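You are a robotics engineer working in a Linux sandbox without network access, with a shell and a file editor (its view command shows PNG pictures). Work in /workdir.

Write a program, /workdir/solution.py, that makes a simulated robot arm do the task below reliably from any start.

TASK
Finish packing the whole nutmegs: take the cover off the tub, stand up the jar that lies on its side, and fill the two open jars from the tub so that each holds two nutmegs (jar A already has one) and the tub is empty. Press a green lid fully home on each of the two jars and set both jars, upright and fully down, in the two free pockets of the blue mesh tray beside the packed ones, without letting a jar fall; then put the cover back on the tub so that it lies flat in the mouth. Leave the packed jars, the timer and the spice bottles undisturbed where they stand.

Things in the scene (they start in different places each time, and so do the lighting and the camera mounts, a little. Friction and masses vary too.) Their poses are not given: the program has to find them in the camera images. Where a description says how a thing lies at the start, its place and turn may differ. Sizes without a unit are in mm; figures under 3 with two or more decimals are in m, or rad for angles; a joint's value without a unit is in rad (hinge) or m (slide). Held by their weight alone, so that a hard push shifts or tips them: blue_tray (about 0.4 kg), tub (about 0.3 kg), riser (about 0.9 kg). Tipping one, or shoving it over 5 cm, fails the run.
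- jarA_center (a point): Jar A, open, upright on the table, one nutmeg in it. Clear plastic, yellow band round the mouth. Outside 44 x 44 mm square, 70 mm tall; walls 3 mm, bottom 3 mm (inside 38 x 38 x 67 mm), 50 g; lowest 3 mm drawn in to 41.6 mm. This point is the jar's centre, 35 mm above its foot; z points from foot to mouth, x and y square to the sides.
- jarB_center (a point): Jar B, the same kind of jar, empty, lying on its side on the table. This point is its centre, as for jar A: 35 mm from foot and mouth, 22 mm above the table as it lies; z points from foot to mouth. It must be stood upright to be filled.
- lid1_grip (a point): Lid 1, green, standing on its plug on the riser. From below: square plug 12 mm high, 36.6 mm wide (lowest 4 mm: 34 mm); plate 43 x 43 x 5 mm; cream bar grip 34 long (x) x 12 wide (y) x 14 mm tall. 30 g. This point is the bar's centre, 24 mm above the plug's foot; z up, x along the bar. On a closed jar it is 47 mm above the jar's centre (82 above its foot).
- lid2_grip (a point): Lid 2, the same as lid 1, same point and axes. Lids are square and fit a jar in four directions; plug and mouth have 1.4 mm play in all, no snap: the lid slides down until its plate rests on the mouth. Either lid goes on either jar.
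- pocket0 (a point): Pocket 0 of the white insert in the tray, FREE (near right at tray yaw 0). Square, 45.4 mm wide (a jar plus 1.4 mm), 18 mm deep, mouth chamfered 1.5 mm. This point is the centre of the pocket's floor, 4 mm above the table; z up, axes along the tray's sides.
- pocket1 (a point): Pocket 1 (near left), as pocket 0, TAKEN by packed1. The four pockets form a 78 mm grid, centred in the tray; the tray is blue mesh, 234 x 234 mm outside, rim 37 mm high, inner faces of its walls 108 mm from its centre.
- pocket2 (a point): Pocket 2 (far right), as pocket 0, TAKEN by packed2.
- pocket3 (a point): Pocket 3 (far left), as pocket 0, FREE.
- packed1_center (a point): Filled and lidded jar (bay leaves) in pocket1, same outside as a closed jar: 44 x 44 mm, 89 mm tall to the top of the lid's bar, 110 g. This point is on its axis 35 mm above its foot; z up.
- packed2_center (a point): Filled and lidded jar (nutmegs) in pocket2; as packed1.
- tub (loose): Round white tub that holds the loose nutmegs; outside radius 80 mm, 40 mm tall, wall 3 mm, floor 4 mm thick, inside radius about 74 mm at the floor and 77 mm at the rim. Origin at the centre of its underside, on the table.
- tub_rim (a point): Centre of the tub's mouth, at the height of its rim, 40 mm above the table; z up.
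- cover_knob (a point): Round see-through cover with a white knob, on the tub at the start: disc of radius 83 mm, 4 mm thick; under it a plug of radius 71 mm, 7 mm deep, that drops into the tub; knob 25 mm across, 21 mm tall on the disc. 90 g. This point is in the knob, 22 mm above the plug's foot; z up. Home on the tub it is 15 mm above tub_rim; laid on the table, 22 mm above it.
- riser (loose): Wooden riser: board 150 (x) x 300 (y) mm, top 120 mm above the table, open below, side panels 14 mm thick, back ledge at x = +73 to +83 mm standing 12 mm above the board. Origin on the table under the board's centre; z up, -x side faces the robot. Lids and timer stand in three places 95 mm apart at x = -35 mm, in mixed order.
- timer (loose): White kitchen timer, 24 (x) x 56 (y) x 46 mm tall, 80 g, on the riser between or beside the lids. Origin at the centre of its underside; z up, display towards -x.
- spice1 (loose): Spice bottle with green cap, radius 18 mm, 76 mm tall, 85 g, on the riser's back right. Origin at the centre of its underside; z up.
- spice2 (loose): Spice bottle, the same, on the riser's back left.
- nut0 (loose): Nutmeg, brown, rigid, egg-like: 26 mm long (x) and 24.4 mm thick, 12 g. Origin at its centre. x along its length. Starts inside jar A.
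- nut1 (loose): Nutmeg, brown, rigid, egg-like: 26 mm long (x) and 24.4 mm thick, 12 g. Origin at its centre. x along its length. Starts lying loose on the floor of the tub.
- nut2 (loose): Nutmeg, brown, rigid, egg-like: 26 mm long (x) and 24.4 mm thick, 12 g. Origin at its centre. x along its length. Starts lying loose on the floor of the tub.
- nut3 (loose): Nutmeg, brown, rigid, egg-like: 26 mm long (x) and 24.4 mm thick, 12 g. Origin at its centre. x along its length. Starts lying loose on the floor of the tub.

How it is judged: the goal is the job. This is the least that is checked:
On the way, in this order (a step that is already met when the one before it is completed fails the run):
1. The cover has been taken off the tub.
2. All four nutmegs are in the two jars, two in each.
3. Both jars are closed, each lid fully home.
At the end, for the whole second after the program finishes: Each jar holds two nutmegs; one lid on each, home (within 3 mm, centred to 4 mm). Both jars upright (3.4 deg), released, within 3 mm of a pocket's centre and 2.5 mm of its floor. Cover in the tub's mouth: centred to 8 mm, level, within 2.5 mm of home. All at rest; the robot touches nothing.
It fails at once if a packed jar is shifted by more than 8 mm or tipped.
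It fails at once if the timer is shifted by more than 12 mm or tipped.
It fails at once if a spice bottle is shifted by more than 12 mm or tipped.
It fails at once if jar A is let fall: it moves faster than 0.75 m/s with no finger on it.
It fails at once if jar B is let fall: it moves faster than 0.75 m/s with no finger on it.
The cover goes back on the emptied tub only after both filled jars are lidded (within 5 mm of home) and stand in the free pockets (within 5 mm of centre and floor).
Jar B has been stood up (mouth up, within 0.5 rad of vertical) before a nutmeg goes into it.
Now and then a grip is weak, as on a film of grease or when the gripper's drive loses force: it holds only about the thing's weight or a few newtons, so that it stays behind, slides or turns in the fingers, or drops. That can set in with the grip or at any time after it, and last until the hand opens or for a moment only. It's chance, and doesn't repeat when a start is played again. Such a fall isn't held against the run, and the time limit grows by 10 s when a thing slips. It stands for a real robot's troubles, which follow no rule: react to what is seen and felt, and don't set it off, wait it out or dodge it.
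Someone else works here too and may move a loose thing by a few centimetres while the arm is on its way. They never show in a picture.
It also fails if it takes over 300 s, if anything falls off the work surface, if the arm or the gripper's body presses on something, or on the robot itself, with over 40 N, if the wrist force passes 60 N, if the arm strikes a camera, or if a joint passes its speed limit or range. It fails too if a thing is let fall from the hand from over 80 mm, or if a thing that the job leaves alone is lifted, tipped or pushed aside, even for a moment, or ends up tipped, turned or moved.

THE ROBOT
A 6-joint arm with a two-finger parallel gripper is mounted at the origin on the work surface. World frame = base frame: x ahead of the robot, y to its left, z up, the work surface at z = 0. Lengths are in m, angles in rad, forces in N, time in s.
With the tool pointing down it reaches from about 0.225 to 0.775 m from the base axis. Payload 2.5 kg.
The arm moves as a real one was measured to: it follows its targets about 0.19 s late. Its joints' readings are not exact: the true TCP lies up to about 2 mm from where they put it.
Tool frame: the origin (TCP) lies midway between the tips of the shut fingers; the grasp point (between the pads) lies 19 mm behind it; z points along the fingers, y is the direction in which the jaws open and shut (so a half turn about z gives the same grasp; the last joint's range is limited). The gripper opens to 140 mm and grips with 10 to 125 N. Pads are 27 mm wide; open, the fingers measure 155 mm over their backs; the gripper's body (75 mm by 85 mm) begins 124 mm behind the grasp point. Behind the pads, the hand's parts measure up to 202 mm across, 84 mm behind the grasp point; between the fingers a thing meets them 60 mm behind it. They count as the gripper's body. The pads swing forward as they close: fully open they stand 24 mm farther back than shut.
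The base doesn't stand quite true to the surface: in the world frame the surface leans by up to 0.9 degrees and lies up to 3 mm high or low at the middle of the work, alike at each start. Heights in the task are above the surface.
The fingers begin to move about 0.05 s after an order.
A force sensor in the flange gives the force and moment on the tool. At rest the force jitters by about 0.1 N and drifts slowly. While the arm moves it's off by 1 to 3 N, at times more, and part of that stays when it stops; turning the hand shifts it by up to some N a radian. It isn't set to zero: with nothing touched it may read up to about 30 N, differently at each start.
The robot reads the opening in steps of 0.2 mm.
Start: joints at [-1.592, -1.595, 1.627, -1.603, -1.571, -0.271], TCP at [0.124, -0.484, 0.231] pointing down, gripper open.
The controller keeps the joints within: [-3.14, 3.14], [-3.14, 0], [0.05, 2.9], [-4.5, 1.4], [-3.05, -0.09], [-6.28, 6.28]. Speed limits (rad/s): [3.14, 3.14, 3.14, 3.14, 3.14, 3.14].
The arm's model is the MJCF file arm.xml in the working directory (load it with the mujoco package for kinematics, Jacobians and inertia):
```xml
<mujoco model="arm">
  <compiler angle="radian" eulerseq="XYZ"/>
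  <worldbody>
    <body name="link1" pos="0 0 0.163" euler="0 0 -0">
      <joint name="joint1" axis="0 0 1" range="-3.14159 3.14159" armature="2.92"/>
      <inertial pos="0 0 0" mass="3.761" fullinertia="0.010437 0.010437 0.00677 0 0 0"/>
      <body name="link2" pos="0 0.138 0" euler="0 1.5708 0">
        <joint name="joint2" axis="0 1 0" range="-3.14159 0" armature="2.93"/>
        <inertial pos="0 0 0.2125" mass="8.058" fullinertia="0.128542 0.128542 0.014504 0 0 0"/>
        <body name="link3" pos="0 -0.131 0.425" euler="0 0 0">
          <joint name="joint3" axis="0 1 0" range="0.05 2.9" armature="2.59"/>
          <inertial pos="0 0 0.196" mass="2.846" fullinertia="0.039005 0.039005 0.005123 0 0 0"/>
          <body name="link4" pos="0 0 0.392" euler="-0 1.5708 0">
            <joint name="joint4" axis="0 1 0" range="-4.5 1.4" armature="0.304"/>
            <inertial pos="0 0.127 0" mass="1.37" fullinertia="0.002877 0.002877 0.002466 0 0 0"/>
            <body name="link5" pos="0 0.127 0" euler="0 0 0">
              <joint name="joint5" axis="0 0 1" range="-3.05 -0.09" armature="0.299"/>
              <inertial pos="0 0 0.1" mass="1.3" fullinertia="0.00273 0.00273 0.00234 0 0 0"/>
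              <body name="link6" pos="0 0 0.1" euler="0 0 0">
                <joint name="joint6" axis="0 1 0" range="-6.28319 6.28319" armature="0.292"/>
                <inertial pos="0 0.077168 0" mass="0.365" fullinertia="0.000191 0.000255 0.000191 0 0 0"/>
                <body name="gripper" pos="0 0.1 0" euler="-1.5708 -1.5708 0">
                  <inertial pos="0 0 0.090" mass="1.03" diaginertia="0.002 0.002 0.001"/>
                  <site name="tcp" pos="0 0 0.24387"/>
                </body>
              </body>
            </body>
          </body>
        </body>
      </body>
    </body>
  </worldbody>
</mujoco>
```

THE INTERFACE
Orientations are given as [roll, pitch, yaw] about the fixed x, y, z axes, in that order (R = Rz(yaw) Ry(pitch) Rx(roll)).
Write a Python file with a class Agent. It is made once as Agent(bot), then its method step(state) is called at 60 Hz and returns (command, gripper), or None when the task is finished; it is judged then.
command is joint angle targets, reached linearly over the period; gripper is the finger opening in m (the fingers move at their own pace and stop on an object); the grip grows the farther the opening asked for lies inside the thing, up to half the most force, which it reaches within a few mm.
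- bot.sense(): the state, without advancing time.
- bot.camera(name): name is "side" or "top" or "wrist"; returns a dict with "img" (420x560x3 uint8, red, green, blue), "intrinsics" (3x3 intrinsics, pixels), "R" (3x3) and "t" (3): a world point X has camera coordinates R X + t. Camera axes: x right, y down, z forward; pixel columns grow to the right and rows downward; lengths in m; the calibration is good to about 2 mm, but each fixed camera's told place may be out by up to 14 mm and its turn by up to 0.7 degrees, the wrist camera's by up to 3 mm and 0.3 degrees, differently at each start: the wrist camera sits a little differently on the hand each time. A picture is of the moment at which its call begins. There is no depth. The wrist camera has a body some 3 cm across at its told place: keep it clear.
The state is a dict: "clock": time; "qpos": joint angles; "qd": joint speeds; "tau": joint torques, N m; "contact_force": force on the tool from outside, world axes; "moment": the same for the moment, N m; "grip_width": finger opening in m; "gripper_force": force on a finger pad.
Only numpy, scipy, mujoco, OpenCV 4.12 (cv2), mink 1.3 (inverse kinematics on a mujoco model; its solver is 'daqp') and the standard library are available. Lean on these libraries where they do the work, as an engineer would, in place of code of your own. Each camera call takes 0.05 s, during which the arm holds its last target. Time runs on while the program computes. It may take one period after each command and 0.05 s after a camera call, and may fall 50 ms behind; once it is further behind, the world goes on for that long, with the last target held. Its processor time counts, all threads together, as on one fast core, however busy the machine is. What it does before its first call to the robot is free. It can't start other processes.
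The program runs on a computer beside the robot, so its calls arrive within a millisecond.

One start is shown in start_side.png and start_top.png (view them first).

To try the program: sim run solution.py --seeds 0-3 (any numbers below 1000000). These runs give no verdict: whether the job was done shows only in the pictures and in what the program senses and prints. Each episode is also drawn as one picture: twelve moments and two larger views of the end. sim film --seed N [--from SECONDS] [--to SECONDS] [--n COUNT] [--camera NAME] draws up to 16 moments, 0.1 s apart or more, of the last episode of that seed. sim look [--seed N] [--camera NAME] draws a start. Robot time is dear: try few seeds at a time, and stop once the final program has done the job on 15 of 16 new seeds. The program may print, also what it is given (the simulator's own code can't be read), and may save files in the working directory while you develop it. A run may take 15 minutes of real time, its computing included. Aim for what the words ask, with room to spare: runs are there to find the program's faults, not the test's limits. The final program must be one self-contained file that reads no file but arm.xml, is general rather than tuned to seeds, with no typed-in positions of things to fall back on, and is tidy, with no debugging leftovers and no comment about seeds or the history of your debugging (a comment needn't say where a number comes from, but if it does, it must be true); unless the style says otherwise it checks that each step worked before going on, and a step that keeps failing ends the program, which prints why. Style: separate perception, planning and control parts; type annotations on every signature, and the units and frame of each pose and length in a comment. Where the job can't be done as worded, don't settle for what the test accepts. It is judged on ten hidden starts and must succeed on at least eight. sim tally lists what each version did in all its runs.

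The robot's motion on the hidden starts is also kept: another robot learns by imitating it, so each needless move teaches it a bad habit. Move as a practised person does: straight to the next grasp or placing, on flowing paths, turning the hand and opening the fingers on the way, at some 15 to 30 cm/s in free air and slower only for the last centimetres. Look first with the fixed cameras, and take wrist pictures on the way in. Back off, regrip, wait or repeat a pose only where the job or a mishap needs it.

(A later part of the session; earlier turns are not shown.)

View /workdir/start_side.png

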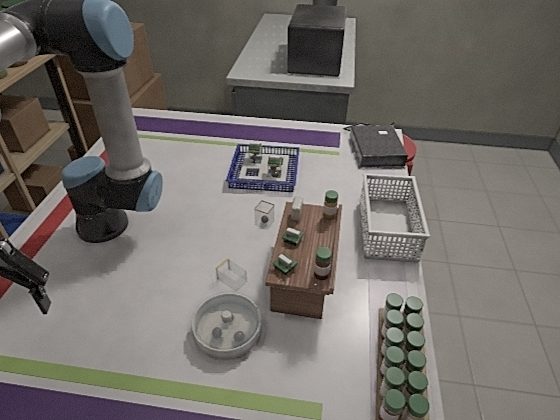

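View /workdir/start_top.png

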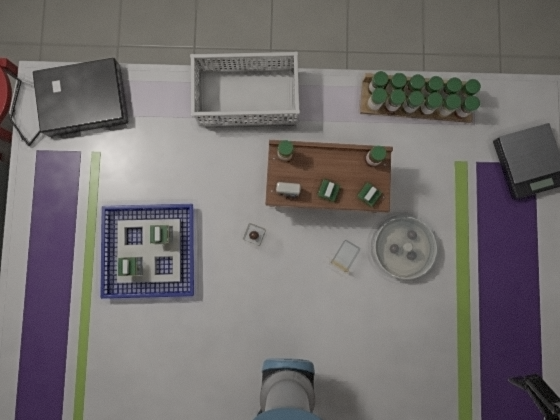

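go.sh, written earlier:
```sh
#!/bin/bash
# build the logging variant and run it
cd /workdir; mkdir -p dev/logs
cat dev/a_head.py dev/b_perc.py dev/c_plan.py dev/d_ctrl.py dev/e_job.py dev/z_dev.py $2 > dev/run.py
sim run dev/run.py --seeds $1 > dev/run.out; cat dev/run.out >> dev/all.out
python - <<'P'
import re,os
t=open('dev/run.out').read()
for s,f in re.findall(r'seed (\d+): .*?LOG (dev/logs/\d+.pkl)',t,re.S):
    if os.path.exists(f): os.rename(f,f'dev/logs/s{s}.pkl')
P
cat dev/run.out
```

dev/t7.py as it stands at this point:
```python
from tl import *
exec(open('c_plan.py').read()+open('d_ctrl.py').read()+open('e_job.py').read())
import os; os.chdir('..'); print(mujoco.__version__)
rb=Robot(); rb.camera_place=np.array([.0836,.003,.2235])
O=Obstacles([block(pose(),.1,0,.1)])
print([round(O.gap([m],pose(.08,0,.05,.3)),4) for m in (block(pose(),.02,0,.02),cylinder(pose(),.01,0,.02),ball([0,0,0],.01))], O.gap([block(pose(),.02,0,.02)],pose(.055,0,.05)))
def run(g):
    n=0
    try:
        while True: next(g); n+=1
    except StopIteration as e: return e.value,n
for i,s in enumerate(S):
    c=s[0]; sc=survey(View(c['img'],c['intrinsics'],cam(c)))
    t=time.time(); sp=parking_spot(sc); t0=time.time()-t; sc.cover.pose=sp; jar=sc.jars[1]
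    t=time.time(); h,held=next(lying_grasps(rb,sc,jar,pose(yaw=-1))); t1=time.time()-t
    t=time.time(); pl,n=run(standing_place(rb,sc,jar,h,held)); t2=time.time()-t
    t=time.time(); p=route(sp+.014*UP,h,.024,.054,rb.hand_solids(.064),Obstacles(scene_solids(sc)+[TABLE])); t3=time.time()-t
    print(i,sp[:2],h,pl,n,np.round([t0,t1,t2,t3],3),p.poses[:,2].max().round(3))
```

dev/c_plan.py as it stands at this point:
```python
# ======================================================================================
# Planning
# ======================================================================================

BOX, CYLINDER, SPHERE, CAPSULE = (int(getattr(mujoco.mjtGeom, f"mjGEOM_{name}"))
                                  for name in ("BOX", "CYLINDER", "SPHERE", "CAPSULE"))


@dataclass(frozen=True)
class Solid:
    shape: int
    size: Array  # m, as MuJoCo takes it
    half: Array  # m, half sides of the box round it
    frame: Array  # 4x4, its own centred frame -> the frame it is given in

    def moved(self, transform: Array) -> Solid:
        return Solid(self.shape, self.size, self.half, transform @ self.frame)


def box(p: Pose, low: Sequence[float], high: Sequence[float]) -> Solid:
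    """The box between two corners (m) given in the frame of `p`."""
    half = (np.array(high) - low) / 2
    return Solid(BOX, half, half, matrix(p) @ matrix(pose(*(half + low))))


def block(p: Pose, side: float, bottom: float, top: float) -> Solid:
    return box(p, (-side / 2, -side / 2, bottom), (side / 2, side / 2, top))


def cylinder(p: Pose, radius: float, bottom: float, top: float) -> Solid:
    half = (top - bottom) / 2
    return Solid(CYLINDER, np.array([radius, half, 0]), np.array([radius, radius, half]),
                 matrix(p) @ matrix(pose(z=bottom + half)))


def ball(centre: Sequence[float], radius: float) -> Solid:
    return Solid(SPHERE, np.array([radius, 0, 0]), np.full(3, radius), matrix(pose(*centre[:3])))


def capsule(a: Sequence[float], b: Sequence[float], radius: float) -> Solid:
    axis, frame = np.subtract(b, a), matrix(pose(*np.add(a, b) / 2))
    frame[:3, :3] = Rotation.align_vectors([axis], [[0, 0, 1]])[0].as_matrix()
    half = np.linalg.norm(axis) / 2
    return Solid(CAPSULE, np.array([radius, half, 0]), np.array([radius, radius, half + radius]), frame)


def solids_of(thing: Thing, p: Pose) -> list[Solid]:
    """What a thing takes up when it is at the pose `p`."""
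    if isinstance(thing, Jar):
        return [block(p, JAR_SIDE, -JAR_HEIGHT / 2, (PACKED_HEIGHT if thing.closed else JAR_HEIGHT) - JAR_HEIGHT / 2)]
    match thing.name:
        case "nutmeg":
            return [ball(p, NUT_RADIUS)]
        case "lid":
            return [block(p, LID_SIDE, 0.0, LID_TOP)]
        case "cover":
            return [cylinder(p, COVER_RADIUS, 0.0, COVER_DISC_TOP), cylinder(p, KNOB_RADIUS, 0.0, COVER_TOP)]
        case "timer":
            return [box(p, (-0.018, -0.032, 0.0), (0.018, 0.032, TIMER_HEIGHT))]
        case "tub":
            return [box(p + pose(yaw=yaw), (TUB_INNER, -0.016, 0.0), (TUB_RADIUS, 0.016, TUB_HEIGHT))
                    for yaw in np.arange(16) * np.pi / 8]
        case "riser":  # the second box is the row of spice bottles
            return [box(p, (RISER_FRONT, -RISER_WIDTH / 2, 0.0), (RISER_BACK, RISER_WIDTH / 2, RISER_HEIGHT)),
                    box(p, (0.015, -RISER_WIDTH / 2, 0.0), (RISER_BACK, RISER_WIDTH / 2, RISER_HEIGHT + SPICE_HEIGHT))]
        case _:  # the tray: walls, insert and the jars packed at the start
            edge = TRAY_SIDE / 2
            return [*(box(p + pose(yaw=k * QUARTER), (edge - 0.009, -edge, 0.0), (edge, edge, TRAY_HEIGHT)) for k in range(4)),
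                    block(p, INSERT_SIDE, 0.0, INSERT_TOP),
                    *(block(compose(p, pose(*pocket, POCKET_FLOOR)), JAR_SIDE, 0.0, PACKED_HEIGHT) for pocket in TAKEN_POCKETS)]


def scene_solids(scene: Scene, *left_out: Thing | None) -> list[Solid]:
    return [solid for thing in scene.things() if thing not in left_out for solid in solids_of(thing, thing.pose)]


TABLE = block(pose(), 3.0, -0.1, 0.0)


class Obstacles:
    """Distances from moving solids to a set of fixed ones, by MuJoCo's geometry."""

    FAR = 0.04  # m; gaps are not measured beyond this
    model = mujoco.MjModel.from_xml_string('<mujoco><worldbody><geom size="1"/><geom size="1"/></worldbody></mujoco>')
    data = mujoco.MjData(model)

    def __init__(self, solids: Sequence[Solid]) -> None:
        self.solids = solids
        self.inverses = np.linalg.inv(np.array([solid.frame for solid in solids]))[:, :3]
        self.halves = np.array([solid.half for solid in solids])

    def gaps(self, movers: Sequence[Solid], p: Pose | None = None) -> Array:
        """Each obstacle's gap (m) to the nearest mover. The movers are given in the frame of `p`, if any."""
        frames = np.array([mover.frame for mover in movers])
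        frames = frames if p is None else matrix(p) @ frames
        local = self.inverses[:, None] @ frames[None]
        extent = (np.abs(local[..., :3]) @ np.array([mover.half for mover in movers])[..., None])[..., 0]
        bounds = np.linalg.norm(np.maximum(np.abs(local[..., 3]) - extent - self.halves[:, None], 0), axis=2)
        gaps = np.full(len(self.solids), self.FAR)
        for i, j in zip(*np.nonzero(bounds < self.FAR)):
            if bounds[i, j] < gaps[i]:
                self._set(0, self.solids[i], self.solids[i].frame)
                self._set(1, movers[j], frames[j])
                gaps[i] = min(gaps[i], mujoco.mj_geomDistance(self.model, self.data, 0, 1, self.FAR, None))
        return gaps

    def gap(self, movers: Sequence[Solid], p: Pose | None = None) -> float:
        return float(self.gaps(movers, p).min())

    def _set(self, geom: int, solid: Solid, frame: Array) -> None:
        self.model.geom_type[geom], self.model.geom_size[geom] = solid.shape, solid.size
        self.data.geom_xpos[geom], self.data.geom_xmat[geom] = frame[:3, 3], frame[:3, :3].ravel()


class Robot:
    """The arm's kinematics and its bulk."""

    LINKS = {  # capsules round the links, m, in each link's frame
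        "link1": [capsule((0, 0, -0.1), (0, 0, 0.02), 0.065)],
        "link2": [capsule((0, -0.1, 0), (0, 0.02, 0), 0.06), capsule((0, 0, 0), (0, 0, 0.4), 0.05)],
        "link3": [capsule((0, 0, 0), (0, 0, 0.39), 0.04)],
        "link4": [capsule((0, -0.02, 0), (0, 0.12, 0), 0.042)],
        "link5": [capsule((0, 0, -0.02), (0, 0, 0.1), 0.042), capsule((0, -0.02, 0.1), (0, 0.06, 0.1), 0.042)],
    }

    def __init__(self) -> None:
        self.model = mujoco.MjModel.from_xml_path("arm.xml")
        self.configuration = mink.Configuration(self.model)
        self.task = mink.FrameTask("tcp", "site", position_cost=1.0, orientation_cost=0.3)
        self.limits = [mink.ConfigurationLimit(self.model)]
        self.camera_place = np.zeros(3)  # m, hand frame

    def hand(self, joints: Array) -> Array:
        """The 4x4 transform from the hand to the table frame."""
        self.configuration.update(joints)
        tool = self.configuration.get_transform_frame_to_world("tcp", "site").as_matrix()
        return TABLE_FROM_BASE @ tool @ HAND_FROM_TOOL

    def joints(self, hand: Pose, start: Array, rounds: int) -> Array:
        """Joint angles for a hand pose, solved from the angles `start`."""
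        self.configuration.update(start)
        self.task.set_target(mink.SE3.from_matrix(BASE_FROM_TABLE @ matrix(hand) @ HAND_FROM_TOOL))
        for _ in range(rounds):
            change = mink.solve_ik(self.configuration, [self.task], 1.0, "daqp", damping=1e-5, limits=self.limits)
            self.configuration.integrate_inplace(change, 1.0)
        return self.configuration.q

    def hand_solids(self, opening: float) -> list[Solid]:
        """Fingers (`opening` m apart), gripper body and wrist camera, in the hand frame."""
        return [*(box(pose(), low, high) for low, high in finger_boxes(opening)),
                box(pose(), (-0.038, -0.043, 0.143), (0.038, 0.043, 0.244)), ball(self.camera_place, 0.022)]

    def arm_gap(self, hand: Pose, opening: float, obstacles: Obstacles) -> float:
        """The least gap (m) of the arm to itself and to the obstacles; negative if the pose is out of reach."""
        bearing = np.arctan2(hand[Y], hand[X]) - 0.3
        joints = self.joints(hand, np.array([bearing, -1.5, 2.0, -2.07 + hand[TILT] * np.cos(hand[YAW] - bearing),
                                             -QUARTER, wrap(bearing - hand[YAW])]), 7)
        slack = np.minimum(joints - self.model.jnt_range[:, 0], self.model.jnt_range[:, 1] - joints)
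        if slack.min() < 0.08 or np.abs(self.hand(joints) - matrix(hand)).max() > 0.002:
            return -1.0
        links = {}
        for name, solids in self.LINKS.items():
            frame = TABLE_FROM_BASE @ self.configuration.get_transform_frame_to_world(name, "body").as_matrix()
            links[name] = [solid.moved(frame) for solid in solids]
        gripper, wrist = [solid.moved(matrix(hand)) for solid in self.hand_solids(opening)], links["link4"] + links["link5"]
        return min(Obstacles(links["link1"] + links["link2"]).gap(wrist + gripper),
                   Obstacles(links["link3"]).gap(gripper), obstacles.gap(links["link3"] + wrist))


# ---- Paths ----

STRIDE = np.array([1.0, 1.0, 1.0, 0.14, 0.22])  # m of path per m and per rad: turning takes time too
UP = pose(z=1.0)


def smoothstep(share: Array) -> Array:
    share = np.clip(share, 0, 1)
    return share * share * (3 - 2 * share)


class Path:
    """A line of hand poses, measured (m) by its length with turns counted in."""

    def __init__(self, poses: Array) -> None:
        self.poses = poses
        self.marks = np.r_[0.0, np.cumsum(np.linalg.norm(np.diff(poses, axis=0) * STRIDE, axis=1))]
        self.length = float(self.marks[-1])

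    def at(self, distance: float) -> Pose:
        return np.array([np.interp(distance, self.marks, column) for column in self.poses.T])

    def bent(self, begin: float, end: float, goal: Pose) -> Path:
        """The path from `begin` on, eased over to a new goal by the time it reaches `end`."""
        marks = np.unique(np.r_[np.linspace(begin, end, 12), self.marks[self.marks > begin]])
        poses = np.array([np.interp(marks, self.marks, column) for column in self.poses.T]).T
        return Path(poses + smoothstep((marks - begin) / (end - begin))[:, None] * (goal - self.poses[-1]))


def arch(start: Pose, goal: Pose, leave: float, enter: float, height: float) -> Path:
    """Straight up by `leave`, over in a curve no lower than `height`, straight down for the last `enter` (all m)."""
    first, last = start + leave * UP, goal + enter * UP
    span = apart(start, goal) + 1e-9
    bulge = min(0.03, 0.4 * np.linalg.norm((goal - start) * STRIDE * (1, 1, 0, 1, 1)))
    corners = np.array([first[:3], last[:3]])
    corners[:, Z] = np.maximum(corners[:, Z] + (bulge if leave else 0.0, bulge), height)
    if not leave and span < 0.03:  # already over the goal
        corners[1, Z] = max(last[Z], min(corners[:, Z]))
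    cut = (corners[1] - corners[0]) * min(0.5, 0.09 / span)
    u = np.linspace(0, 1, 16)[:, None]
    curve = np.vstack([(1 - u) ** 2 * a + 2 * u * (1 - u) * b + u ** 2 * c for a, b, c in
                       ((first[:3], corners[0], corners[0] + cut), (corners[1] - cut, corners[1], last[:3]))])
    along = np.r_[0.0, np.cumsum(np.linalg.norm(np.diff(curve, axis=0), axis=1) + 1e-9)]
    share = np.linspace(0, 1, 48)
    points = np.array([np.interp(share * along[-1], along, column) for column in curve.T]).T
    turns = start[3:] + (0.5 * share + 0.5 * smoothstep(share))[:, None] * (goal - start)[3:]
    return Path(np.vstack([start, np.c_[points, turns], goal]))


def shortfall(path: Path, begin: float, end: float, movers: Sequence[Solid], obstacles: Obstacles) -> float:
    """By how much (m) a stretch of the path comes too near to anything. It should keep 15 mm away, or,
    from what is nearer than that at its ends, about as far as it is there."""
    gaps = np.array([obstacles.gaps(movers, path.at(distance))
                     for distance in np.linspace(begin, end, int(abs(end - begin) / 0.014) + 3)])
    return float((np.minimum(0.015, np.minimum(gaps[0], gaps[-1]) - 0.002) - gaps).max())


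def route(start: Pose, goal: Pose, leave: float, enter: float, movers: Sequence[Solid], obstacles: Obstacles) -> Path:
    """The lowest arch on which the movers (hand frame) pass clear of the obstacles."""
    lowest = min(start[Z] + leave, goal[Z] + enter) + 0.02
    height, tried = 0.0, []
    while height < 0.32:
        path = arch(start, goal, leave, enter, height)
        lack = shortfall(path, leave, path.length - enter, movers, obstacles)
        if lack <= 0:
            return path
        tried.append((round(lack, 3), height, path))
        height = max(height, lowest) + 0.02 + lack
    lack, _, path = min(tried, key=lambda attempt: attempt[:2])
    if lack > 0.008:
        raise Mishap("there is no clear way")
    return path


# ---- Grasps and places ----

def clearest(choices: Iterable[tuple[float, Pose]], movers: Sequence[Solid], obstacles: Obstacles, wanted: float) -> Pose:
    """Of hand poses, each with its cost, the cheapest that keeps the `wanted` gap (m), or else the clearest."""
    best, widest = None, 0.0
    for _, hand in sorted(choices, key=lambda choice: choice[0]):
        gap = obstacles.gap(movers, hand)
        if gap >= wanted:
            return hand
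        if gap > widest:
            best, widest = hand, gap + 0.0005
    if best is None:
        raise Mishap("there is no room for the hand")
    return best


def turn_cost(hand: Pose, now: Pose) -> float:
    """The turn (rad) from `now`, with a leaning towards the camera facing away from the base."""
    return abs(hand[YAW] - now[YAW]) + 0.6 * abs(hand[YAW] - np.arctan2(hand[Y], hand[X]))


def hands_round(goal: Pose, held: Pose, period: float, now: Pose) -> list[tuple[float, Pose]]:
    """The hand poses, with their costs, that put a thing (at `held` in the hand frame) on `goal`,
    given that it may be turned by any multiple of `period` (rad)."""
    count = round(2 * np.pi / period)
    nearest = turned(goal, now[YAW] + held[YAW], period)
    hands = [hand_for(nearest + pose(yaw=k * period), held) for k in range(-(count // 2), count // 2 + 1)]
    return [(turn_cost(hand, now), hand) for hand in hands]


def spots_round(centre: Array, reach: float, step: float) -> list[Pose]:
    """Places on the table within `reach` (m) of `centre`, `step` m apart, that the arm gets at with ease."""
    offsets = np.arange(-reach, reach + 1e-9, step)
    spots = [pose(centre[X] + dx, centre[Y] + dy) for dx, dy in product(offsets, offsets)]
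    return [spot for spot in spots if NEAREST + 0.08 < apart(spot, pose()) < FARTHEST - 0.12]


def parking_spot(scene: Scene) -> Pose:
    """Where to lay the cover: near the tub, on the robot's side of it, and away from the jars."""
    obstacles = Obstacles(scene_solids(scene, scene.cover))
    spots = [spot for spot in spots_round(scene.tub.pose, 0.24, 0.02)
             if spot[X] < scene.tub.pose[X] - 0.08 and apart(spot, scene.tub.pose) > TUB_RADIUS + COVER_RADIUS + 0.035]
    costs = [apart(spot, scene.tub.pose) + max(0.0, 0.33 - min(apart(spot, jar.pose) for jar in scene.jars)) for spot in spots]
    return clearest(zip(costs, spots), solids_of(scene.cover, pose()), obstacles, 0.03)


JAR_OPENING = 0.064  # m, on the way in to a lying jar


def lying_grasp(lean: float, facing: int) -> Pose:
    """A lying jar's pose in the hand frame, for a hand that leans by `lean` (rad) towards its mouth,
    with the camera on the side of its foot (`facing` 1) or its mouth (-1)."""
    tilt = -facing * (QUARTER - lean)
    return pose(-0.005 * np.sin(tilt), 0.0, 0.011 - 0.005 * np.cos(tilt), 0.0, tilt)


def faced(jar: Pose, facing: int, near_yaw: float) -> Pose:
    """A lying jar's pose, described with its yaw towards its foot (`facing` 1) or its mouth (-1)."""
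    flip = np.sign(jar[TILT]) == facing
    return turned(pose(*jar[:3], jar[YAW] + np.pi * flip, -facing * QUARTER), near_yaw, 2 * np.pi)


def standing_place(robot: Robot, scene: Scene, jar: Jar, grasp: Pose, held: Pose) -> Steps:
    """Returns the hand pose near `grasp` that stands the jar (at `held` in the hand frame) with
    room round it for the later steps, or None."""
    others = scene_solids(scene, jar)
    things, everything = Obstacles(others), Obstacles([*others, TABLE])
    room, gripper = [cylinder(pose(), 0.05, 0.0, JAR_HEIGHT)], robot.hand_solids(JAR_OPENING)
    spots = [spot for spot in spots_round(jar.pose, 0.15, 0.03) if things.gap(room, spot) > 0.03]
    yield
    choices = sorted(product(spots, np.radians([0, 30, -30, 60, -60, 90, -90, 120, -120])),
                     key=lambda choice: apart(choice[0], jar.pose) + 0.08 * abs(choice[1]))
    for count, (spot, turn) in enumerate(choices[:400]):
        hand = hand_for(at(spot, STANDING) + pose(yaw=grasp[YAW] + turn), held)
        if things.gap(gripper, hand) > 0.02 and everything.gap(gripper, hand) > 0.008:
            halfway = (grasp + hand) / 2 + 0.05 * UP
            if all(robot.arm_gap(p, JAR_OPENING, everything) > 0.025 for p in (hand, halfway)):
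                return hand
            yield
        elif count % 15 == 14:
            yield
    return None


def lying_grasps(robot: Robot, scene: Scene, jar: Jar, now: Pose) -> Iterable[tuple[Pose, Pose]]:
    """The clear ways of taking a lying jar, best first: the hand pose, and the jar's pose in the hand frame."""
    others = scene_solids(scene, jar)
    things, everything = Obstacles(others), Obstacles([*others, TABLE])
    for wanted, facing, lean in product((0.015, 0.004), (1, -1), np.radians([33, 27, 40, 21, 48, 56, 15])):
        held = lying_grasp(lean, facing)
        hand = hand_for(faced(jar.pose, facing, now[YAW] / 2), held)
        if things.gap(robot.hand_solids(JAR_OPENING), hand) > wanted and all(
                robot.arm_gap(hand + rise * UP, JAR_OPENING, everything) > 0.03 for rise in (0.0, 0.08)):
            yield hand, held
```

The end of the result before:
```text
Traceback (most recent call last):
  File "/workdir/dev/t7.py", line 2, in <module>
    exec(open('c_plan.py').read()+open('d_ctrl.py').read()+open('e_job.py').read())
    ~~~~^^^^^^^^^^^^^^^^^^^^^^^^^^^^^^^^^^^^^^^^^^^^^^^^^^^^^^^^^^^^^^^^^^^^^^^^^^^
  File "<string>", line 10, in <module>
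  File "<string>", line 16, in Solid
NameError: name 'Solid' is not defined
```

```bash
cd /workdir/dev; sed -i "s|exec(open('c_plan.py')|exec('from __future__ import annotations\\\\n'+open('c_plan.py')|" t7.py; python t7.py
```

```text
3.10.0
[0.0175, 0.02, 0.02] -0.0050000000000000044
0 [ 0.33  -0.392] [ 0.438   0.0623  0.0128  0.2618 -0.576 ] [0.3981 0.0596 0.034  0.2618 0.9948] 1 [0.004 0.004 0.01  0.004] 0.092
1 [ 0.252 -0.366] [ 0.4648 -0.0464  0.0128  0.6545 -0.576 ] [ 0.4305 -0.0855  0.034   1.1781  0.9948] 2 [0.003 0.004 0.013 0.003] 0.091
2 [ 0.322 -0.406] [ 0.489  -0.1157  0.0128  0.2618 -0.576 ] [ 0.4856 -0.1071  0.034  -1.309   0.9948] 3 [0.004 0.004 0.019 0.003] 0.091
3 [ 0.292 -0.408] [ 0.4819  0.0414  0.0128  0.3927 -0.576 ] [0.3525 0.0375 0.034  0.3927 0.9948] 3 [0.003 0.004 0.014 0.004] 0.092
4 [ 0.216 -0.394] [ 0.4369  0.0365  0.0128  0.5236 -0.576 ] [0.4314 0.028  0.034  1.0472 0.9948] 1 [0.004 0.004 0.01  0.007] 0.096
5 [ 0.244 -0.324] [ 0.431   0.0799  0.0128 -0.1309 -0.576 ] [0.4215 0.0765 0.034  0.3927 0.9948] 1 [0.003 0.004 0.008 0.003] 0.092
6 [ 0.3   -0.384] [ 0.465  -0.0317  0.0117 -0.2618 -0.3665] [ 0.3487 -0.0221  0.0361 -1.8326  1.2043] 7 [0.003 0.008 0.028 0.003] 0.09
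7 [ 0.244 -0.368] [ 0.4018  0.0584  0.0128 -0.6545 -0.576 ] [ 0.3919  0.0902  0.034  -0.1309  0.9948] 2 [0.003 0.003 0.012 0.004] 0.092
8 [ 0.296 -0.478] [ 0.4381  0.081   0.0128  1.4399 -0.576 ] [0.4368 0.0409 0.034  1.4399 0.9948] 1 [0.004 0.004 0.01  0.011] 0.128
9 [ 0.35  -0.406] [ 0.443  -0.0873  0.0128 -0.2618 -0.576 ] [ 0.3755 -0.0805  0.034  -0.7854  0.9948] 2 [0.004 0.004 0.015 0.003] 0.091
10 [ 0.294 -0.51 ] [ 0.4316  0.0438  0.0128  0.9163 -0.576 ] [0.4554 0.0357 0.034  0.9163 0.9948] 1 [0.004 0.003 0.008 0.004] 0.093
11 [ 0.164 -0.338] [ 0.4453  0.056   0.0128 -1.309  -0.576 ] [0.3461 0.0546 0.034  0.2618 0.9948] 5 [0.003 0.004 0.014 0.004] 0.092
12 [ 0.362 -0.504] [ 0.453  -0.1393  0.0128 -0.2618 -0.576 ] [ 0.4196 -0.1301  0.034  -1.309   0.9948] 4 [0.004 0.004 0.019 0.004] 0.091
13 [ 0.286 -0.406] [ 0.4569  0.0694  0.0128  0.3927 -0.576 ] [0.4504 0.0617 0.034  0.9163 0.9948] 1 [0.004 0.004 0.009 0.004] 0.092
14 [ 0.186 -0.34 ] [ 0.462  -0.065   0.0122 -0.7854 -0.4712] [ 0.3995 -0.0255  0.035  -1.309   1.0996] 3 [0.004 0.004 0.015 0.003] 0.091
15 [ 0.27  -0.478] [ 0.417  -0.133   0.0128  0.     -0.576 ] [ 0.4114 -0.141   0.034   1.0472  0.9948] 3 [0.003 0.003 0.013 0.003] 0.091
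16 [ 0.22 -0.51] [ 0.411  -0.1573  0.0128 -0.2618 -0.576 ] [ 0.3735 -0.1505  0.034  -0.7854  0.9948] 2 [0.004 0.004 0.012 0.003] 0.091
17 [ 0.28  -0.408] [ 0.394   0.056   0.0122  0.2618 -0.4712] [0.3545 0.0835 0.035  0.2618 1.0996] 1 [0.003 0.004 0.008 0.004] 0.092
18 [ 0.258 -0.444] [ 0.4136 -0.1038  0.0128 -0.9163 -0.576 ] [ 0.4118 -0.0939  0.034  -1.4399  0.9948] 1 [0.003 0.004 0.009 0.003] 0.091
Traceback (most recent call last):
  File "/workdir/dev/t7.py", line 15, in <module>
    t=time.time(); h,held=next(lying_grasps(rb,sc,jar,pose(yaw=-1))); t1=time.time()-t
                          ~~~~^^^^^^^^^^^^^^^^^^^^^^^^^^^^^^^^^^^^^^
StopIteration
```

```bash
cd /workdir/dev; sed -n 1,4p t7.py > t8.py; cat >> t8.py <<'E'
for i in (19,21,6):
    c=S[i][0]; sc=survey(View(c['img'],c['intrinsics'],cam(c))); jar=sc.jars[1]; print(sc.jars, sc.riser)
    names=[t.name for t in sc.things() if t is not jar for _ in solids_of(t,t.pose)]; O=Obstacles(scene_solids(sc,jar))
    for lean in (15,21,27,33,40,48,56):
        h=hand_for(faced(jar.pose,1,0),lying_grasp(np.radians(lean),1)); H=rb.hand_solids(.064)
        print(lean,[(j,names[O.gaps([m],h).argmin()],round(O.gap([m],h),3)) for j,m in enumerate(H) if O.gap([m],h)<.02], round(rb.arm_gap(h,.064,O),3),round(rb.arm_gap(h+.08*UP,.064,O),3))
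E
python t8.py
```

```text
3.10.0
[Jar(name='jar A', pose=array([ 0.497 ,  0.081 ,  0.035 , -0.1309,  0.    ]), nuts=1, closed=False, pocket=None), Jar(name='jar B', pose=array([ 0.497 , -0.018 ,  0.022 , -0.7854, -1.5708]), nuts=0, closed=False, pocket=None)] Thing(name='riser', pose=array([ 0.671, -0.091,  0.   ,  0.   ,  0.   ]))
15 [(1, 'jar A', 0.004)] 0.04 0.04
21 [(1, 'jar A', 0.0)] 0.04 0.04
27 [(0, 'jar A', 0.019), (1, 'jar A', -0.004)] 0.04 0.04
33 [(0, 'jar A', 0.016), (1, 'jar A', -0.008)] 0.04 0.04
40 [(0, 'jar A', 0.013), (1, 'jar A', -0.014), (2, 'jar A', 0.015)] 0.04 0.04
48 [(0, 'jar A', 0.01), (1, 'jar A', -0.021), (2, 'jar A', 0.003)] 0.04 0.04
56 [(0, 'jar A', 0.008), (1, 'jar A', -0.024), (2, 'jar A', -0.002)] 0.04 0.04
[Jar(name='jar A', pose=array([ 0.479 ,  0.089 ,  0.035 , -0.2618,  0.    ]), nuts=1, closed=False, pocket=None), Jar(name='jar B', pose=array([ 0.456 , -0.006 ,  0.022 , -1.0472, -1.5708]), nuts=0, closed=False, pocket=None)] Thing(name='riser', pose=array([ 0.621, -0.03 ,  0.   ,  0.   ,  0.   ]))
15 [(1, 'jar A', 0.005)] 0.04 0.04
21 [(1, 'riser', 0.0)] 0.04 0.04
27 [(0, 'jar A', 0.017), (1, 'jar A', -0.004)] 0.04 0.04
33 [(0, 'jar A', 0.014), (1, 'jar A', -0.009)] 0.04 0.04
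40 [(0, 'jar A', 0.011), (1, 'jar A', -0.015), (2, 'jar A', 0.015)] 0.04 0.04
48 [(0, 'jar A', 0.008), (1, 'jar A', -0.023), (2, 'jar A', 0.003)] 0.04 0.04
56 [(0, 'jar A', 0.005), (1, 'jar A', -0.027), (2, 'jar A', -0.005)] 0.038 0.039
[Jar(name='jar A', pose=array([0.417 , 0.058 , 0.035 , 0.5236, 0.    ]), nuts=1, closed=False, pocket=None), Jar(name='jar B', pose=array([ 0.466 , -0.032 ,  0.022 , -0.2618, -1.5708]), nuts=0, closed=False, pocket=None)] Thing(name='riser', pose=array([ 0.607 , -0.063 ,  0.    ,  0.1745,  0.    ]))
15 [(1, 'jar A', 0.01)] 0.04 0.04
21 [(1, 'jar A', 0.005)] 0.04 0.04
27 [(1, 'jar A', 0.001)] 0.04 0.04
33 [(0, 'jar A', 0.019), (1, 'jar A', -0.004)] 0.04 0.04
40 [(0, 'riser', 0.0), (1, 'jar A', -0.011), (2, 'jar A', 0.015)] 0.025 0.04
48 [(0, 'jar A', 0.012), (1, 'jar A', -0.019), (2, 'jar A', 0.003)] -1.0 0.017
56 [(0, 'jar A', 0.01), (1, 'jar A', -0.02), (2, 'jar A', -0.001)] -1.0 -1.0
```

```bash
cd /workdir/dev; sed -n 1,4p t7.py > t9.py; cat >> t9.py <<'E'
from scipy.optimize import minimize, lsq_linear
rng=np.random.default_rng(0)
cases=[]
for k in range(3000):
    a=block(pose(yaw=rng.uniform(-1,1)),rng.choice([.044,.2]),0,rng.choice([.07,.12])); lo,hi=finger_boxes(.05)[k%3]
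    b=box(pose(rng.uniform(.03,.15),rng.uniform(-.1,.1),rng.uniform(-.05,.1),rng.uniform(-3,3),rng.choice([0,rng.uniform(-1,1)])),lo,hi)
    r=lsq_linear(np.c_[a.frame[:3,:3],-b.frame[:3,:3]],b.frame[:3,3]-a.frame[:3,3],(-np.r_[a.half,b.half],np.r_[a.half,b.half]),method='bvls',tol=1e-14)
    d=np.linalg.norm(r.fun)
    if 1e-4<d<.04: cases.append((a,b,d))
m=Obstacles.model
def test(n):
    t=time.time(); e=np.array([Obstacles([a]).gap([b])-d for a,b,d in cases]); print(n,len(e),(e<-.001).sum(),(e>.001).sum(),e.min(),e.max(),(time.time()-t)/len(e))
test('default')
for tol in (1e-4,1e-5,1e-8): m.opt.ccd_tolerance=tol; test(tol)
m.opt.ccd_tolerance=1e-6
m.opt.disableflags|=mujoco.mjtDisableBit.mjDSBL_NATIVECCD; test('legacy')
E
python t9.py
```

```text
3.10.0
default 747 58 0 -0.0387530744950452 3.2959746043559335e-17 3.212427039701776e-05
0.0001 747 58 0 -0.0387530744950452 3.2959746043559335e-17 2.963348245684561e-05
1e-05 747 58 0 -0.0387530744950452 3.2959746043559335e-17 3.388767421165783e-05
1e-08 747 58 0 -0.0387530744950452 3.2959746043559335e-17 3.008478616614897e-05
legacy 747 44 14 -0.1453500912557339 0.007894326217469827 3.020479337597787e-05
```

```bash
cd /workdir/dev; python - <<'E'
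s=open('c_plan.py').read()
def R(a,b):
    global s
    assert a in s,a
    s=s.replace(a,b)
a=s.index('        local = self.inverses'); b=s.index('    def gap(self')
s=s[:a]+'''        halves = np.array([mover.half for mover in movers])[None]
        local = self.inverses[:, None] @ frames[None]
        turn, shift = local[..., :3], local[..., 3]
        bounds = np.maximum(box_gap(turn, shift, halves, self.halves[:, None]),
                            box_gap(turn.swapaxes(-1, -2), (shift[..., None, :] @ turn)[..., 0, :], self.halves[:, None], halves))
        gaps = np.full(len(self.solids), self.FAR)
        for i, j in zip(*np.nonzero(bounds < self.FAR)):
            if bounds[i, j] < gaps[i]:
                self._set(0, self.solids[i], self.solids[i].frame)
                self._set(1, movers[j], frames[j])
                distance = mujoco.mj_geomDistance(self.model, self.data, 0, 1, self.FAR, None)
                # MuJoCo now and then gives 0 for boxes that are apart; the lower bound stands in then.
                gaps[i] = min(gaps[i], max(distance, bounds[i, j]) if bounds[i, j] else distance)
        return gaps

'''+s[b:]
R('class Obstacles:','''def box_gap(turn: Array, shift: Array, half: Array, fixed_half: Array) -> Array:
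    """A lower bound (m) on the gap between turned and shifted boxes and fixed ones at the origin."""
    extent = (np.abs(turn) @ half[..., None])[..., 0]
    return np.linalg.norm(np.maximum(np.abs(shift) - extent - fixed_half, 0), axis=-1)


class Obstacles:''')
R('''def lying_grasp(lean: float, facing: int) -> Pose:
    """A lying jar's pose in the hand frame, for a hand that leans by `lean` (rad) towards its mouth,
    with the camera on the side of its foot (`facing` 1) or its mouth (-1)."""
    tilt = -facing * (QUARTER - lean)
    return pose(-0.005 * np.sin(tilt), 0.0, 0.011 - 0.005 * np.cos(tilt), 0.0, tilt)''',
'''def lying_grasp(lean: float, facing: int, along: float) -> Pose:
    """A lying jar's pose in the hand frame, for a hand that leans by `lean` (rad) towards its mouth and
    takes it `along` (m) that way from its centre, the camera on the side of its foot (`facing` 1) or mouth (-1)."""
    tilt = -facing * (QUARTER - lean)
    return pose(-along * np.sin(tilt), 0.0, 0.011 - along * np.cos(tilt), 0.0, tilt)''')
R('JAR_OPENING = 0.064','JAR_OPENING = 0.060')
R('''for wanted, facing, lean in product((0.015, 0.004), (1, -1), np.radians([33, 27, 40, 21, 48, 56, 15])):
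        held = lying_grasp(lean, facing)''','''for facing, along, lean in product((1, -1), (0.005, -0.005), np.radians([33, 27, 22, 42, 55])):
        held = lying_grasp(lean, facing, along)''')
R('hand) > wanted and all(','hand) > 0.008 and all(')
open('c_plan.py','w').write(s)
E
python t9.py | head -2; sed -i 's/h,held=next(lying_grasps(rb,sc,jar,pose(yaw=-1))); t1=time.time()-t/h,held=next(lying_grasps(rb,sc,jar,pose(yaw=-1)),(None,None)); t1=time.time()-t\n    if h is None: print(i,"none"); continue/' t7.py; python t7.py | tail -19
```

```bash
cd /workdir/dev; time ./go.sh 0
```

```text
3.10.0
default 747 8 0 -0.0164738528837097 4.5102810375396984e-17 4.0922777719765784e-05
5 [ 0.244 -0.324] [ 0.431   0.0799  0.0128 -0.1309 -0.576 ] [0.4215 0.0765 0.034  0.3927 0.9948] 1 [0.004 0.003 0.01  0.005] 0.092
6 [ 0.3   -0.384] [ 0.4757 -0.0346  0.0122 -0.2618 -0.4712] [ 0.3785 -0.0525  0.025  -1.8326  1.0996] 6 [0.004 0.005 0.027 0.004] 0.091
7 [ 0.244 -0.368] [ 0.4018  0.0584  0.0128 -0.6545 -0.576 ] [ 0.3919  0.0902  0.034  -0.1309  0.9948] 2 [0.003 0.003 0.012 0.005] 0.092
8 [ 0.296 -0.478] [ 0.4381  0.081   0.0128  1.4399 -0.576 ] [0.4368 0.0409 0.034  1.4399 0.9948] 1 [0.004 0.004 0.011 0.011] 0.094
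9 [ 0.35  -0.406] [ 0.443  -0.0873  0.0128 -0.2618 -0.576 ] [ 0.3755 -0.0805  0.034  -0.7854  0.9948] 2 [0.003 0.004 0.015 0.004] 0.091
10 [ 0.294 -0.51 ] [ 0.4316  0.0438  0.0128  0.9163 -0.576 ] [0.4554 0.0357 0.034  0.9163 0.9948] 1 [0.003 0.004 0.01  0.006] 0.093
11 [ 0.164 -0.338] [ 0.4453  0.056   0.0128 -1.309  -0.576 ] [0.3461 0.0546 0.034  0.2618 0.9948] 5 [0.003 0.004 0.015 0.005] 0.092
12 [ 0.362 -0.504] [ 0.453  -0.1393  0.0128 -0.2618 -0.576 ] [ 0.4196 -0.1301  0.034  -1.309   0.9948] 4 [0.004 0.003 0.019 0.004] 0.091
13 [ 0.286 -0.406] [ 0.4569  0.0694  0.0128  0.3927 -0.576 ] [0.4504 0.0617 0.034  0.9163 0.9948] 1 [0.004 0.003 0.01  0.005] 0.092
14 [ 0.186 -0.34 ] [ 0.4627 -0.0657  0.0128 -0.7854 -0.576 ] [ 0.4296 -0.0561  0.034  -1.309   0.9948] 1 [0.003 0.003 0.012 0.005] 0.091
15 [ 0.27  -0.478] [ 0.417  -0.133   0.0128  0.     -0.576 ] [ 0.4114 -0.141   0.034   1.0472  0.9948] 3 [0.004 0.003 0.015 0.004] 0.091
16 [ 0.22 -0.51] [ 0.411  -0.1573  0.0128 -0.2618 -0.576 ] [ 0.3735 -0.1505  0.034  -0.7854  0.9948] 2 [0.003 0.003 0.012 0.004] 0.091
17 [ 0.28  -0.408] [ 0.394   0.056   0.0122  0.2618 -0.4712] [0.3545 0.0835 0.035  0.2618 1.0996] 1 [0.004 0.005 0.01  0.005] 0.092
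18 [ 0.258 -0.444] [ 0.4136 -0.1038  0.0128 -0.9163 -0.576 ] [ 0.3774 -0.0957  0.034  -0.9163  0.9948] 1 [0.004 0.003 0.011 0.005] 0.091
19 none
20 [ 0.17  -0.342] [ 0.416  -0.0859  0.0128  0.1309 -0.576 ] [ 0.3794 -0.0787  0.034  -0.9163  0.9948] 6 [0.003 0.003 0.022 0.004] 0.091
21 [ 0.216 -0.284] [ 0.4606 -0.0139  0.0118 -1.0472 -0.384 ] [ 0.4311  0.0028  0.0259 -2.0944  1.1868] 5 [0.003 0.006 0.02  0.005] 0.09
22 [ 0.326 -0.43 ] [ 0.4128  0.0536  0.0128  0.6545 -0.576 ] [0.4047 0.0474 0.034  0.6545 0.9948] 1 [0.004 0.004 0.01  0.006] 0.092
23 [ 0.356 -0.482] [ 0.4029 -0.1285  0.0128  0.5236 -0.576 ] [ 0.334  -0.1636  0.034   0.5236  0.9948] 1 [0.004 0.004 0.012 0.004] 0.091
```

```text
seed 0: ran (16.37 s, 0.21 s of it while the program computed)
  peaks (forces smoothed over 0.04 s; joint_speed as a share of its limit): {'wrist_N': 7.16, 'joint_speed': 0.48}
  printed:
    LOG dev/logs/77701903.pkl
       0.0 s  take the cover off
       look 155 True [-6.9 -4.6  0.   0.   0. ]
       look 89 True [-0.5  1.   0.   0.   0. ]
       look 37 True [ 2.4 -0.5  0.   0.   0. ]
       grip 0.023625 17.42521584033966
       touch [-0.   0.   0.2 -0.   0.1]
       5.0 s  stand jar B up
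       look 175 True [-4.9  0.4  0.  43.7  0. ]
       look 105 True [ 1.2  1.6  0.  -1.5  0. ]
       look 56 True [-1.6 -1.   0.  -2.2  0. ]
       grip 0.04305 30.89243933558464
       touch [    9.6   -26.8     1.1    -2.8 -1364.9]
       8.8 s  stand jar B up
       look 141 False [0. 0. 0. 0. 0.]
       look 105 True [  2.8   1.9   0.  -76.9   0. ]
       look 56 True [-3.8 -1.   0.  -4.4  0. ]
       grip 0.0427 21.097342371940613
       touch [-0.   0.  -1.4 -0.1  0. ]
      13.2 s  put a nutmeg into jar B
       look 158 True [-0.2  0.8  0.   0.   0. ]
       look 85 True [  2.8 -11.2   0.    0.    0. ]
       look 38 False [0. 0. 0. 0. 0.]
      15.0 s  giving up: it is not to be seen where it was
seed 0 drawn, picture: /workdir/pics/film_33_0.png
1 run

real	0m29.861s
user	0m0.053s
sys	0m0.018s
```

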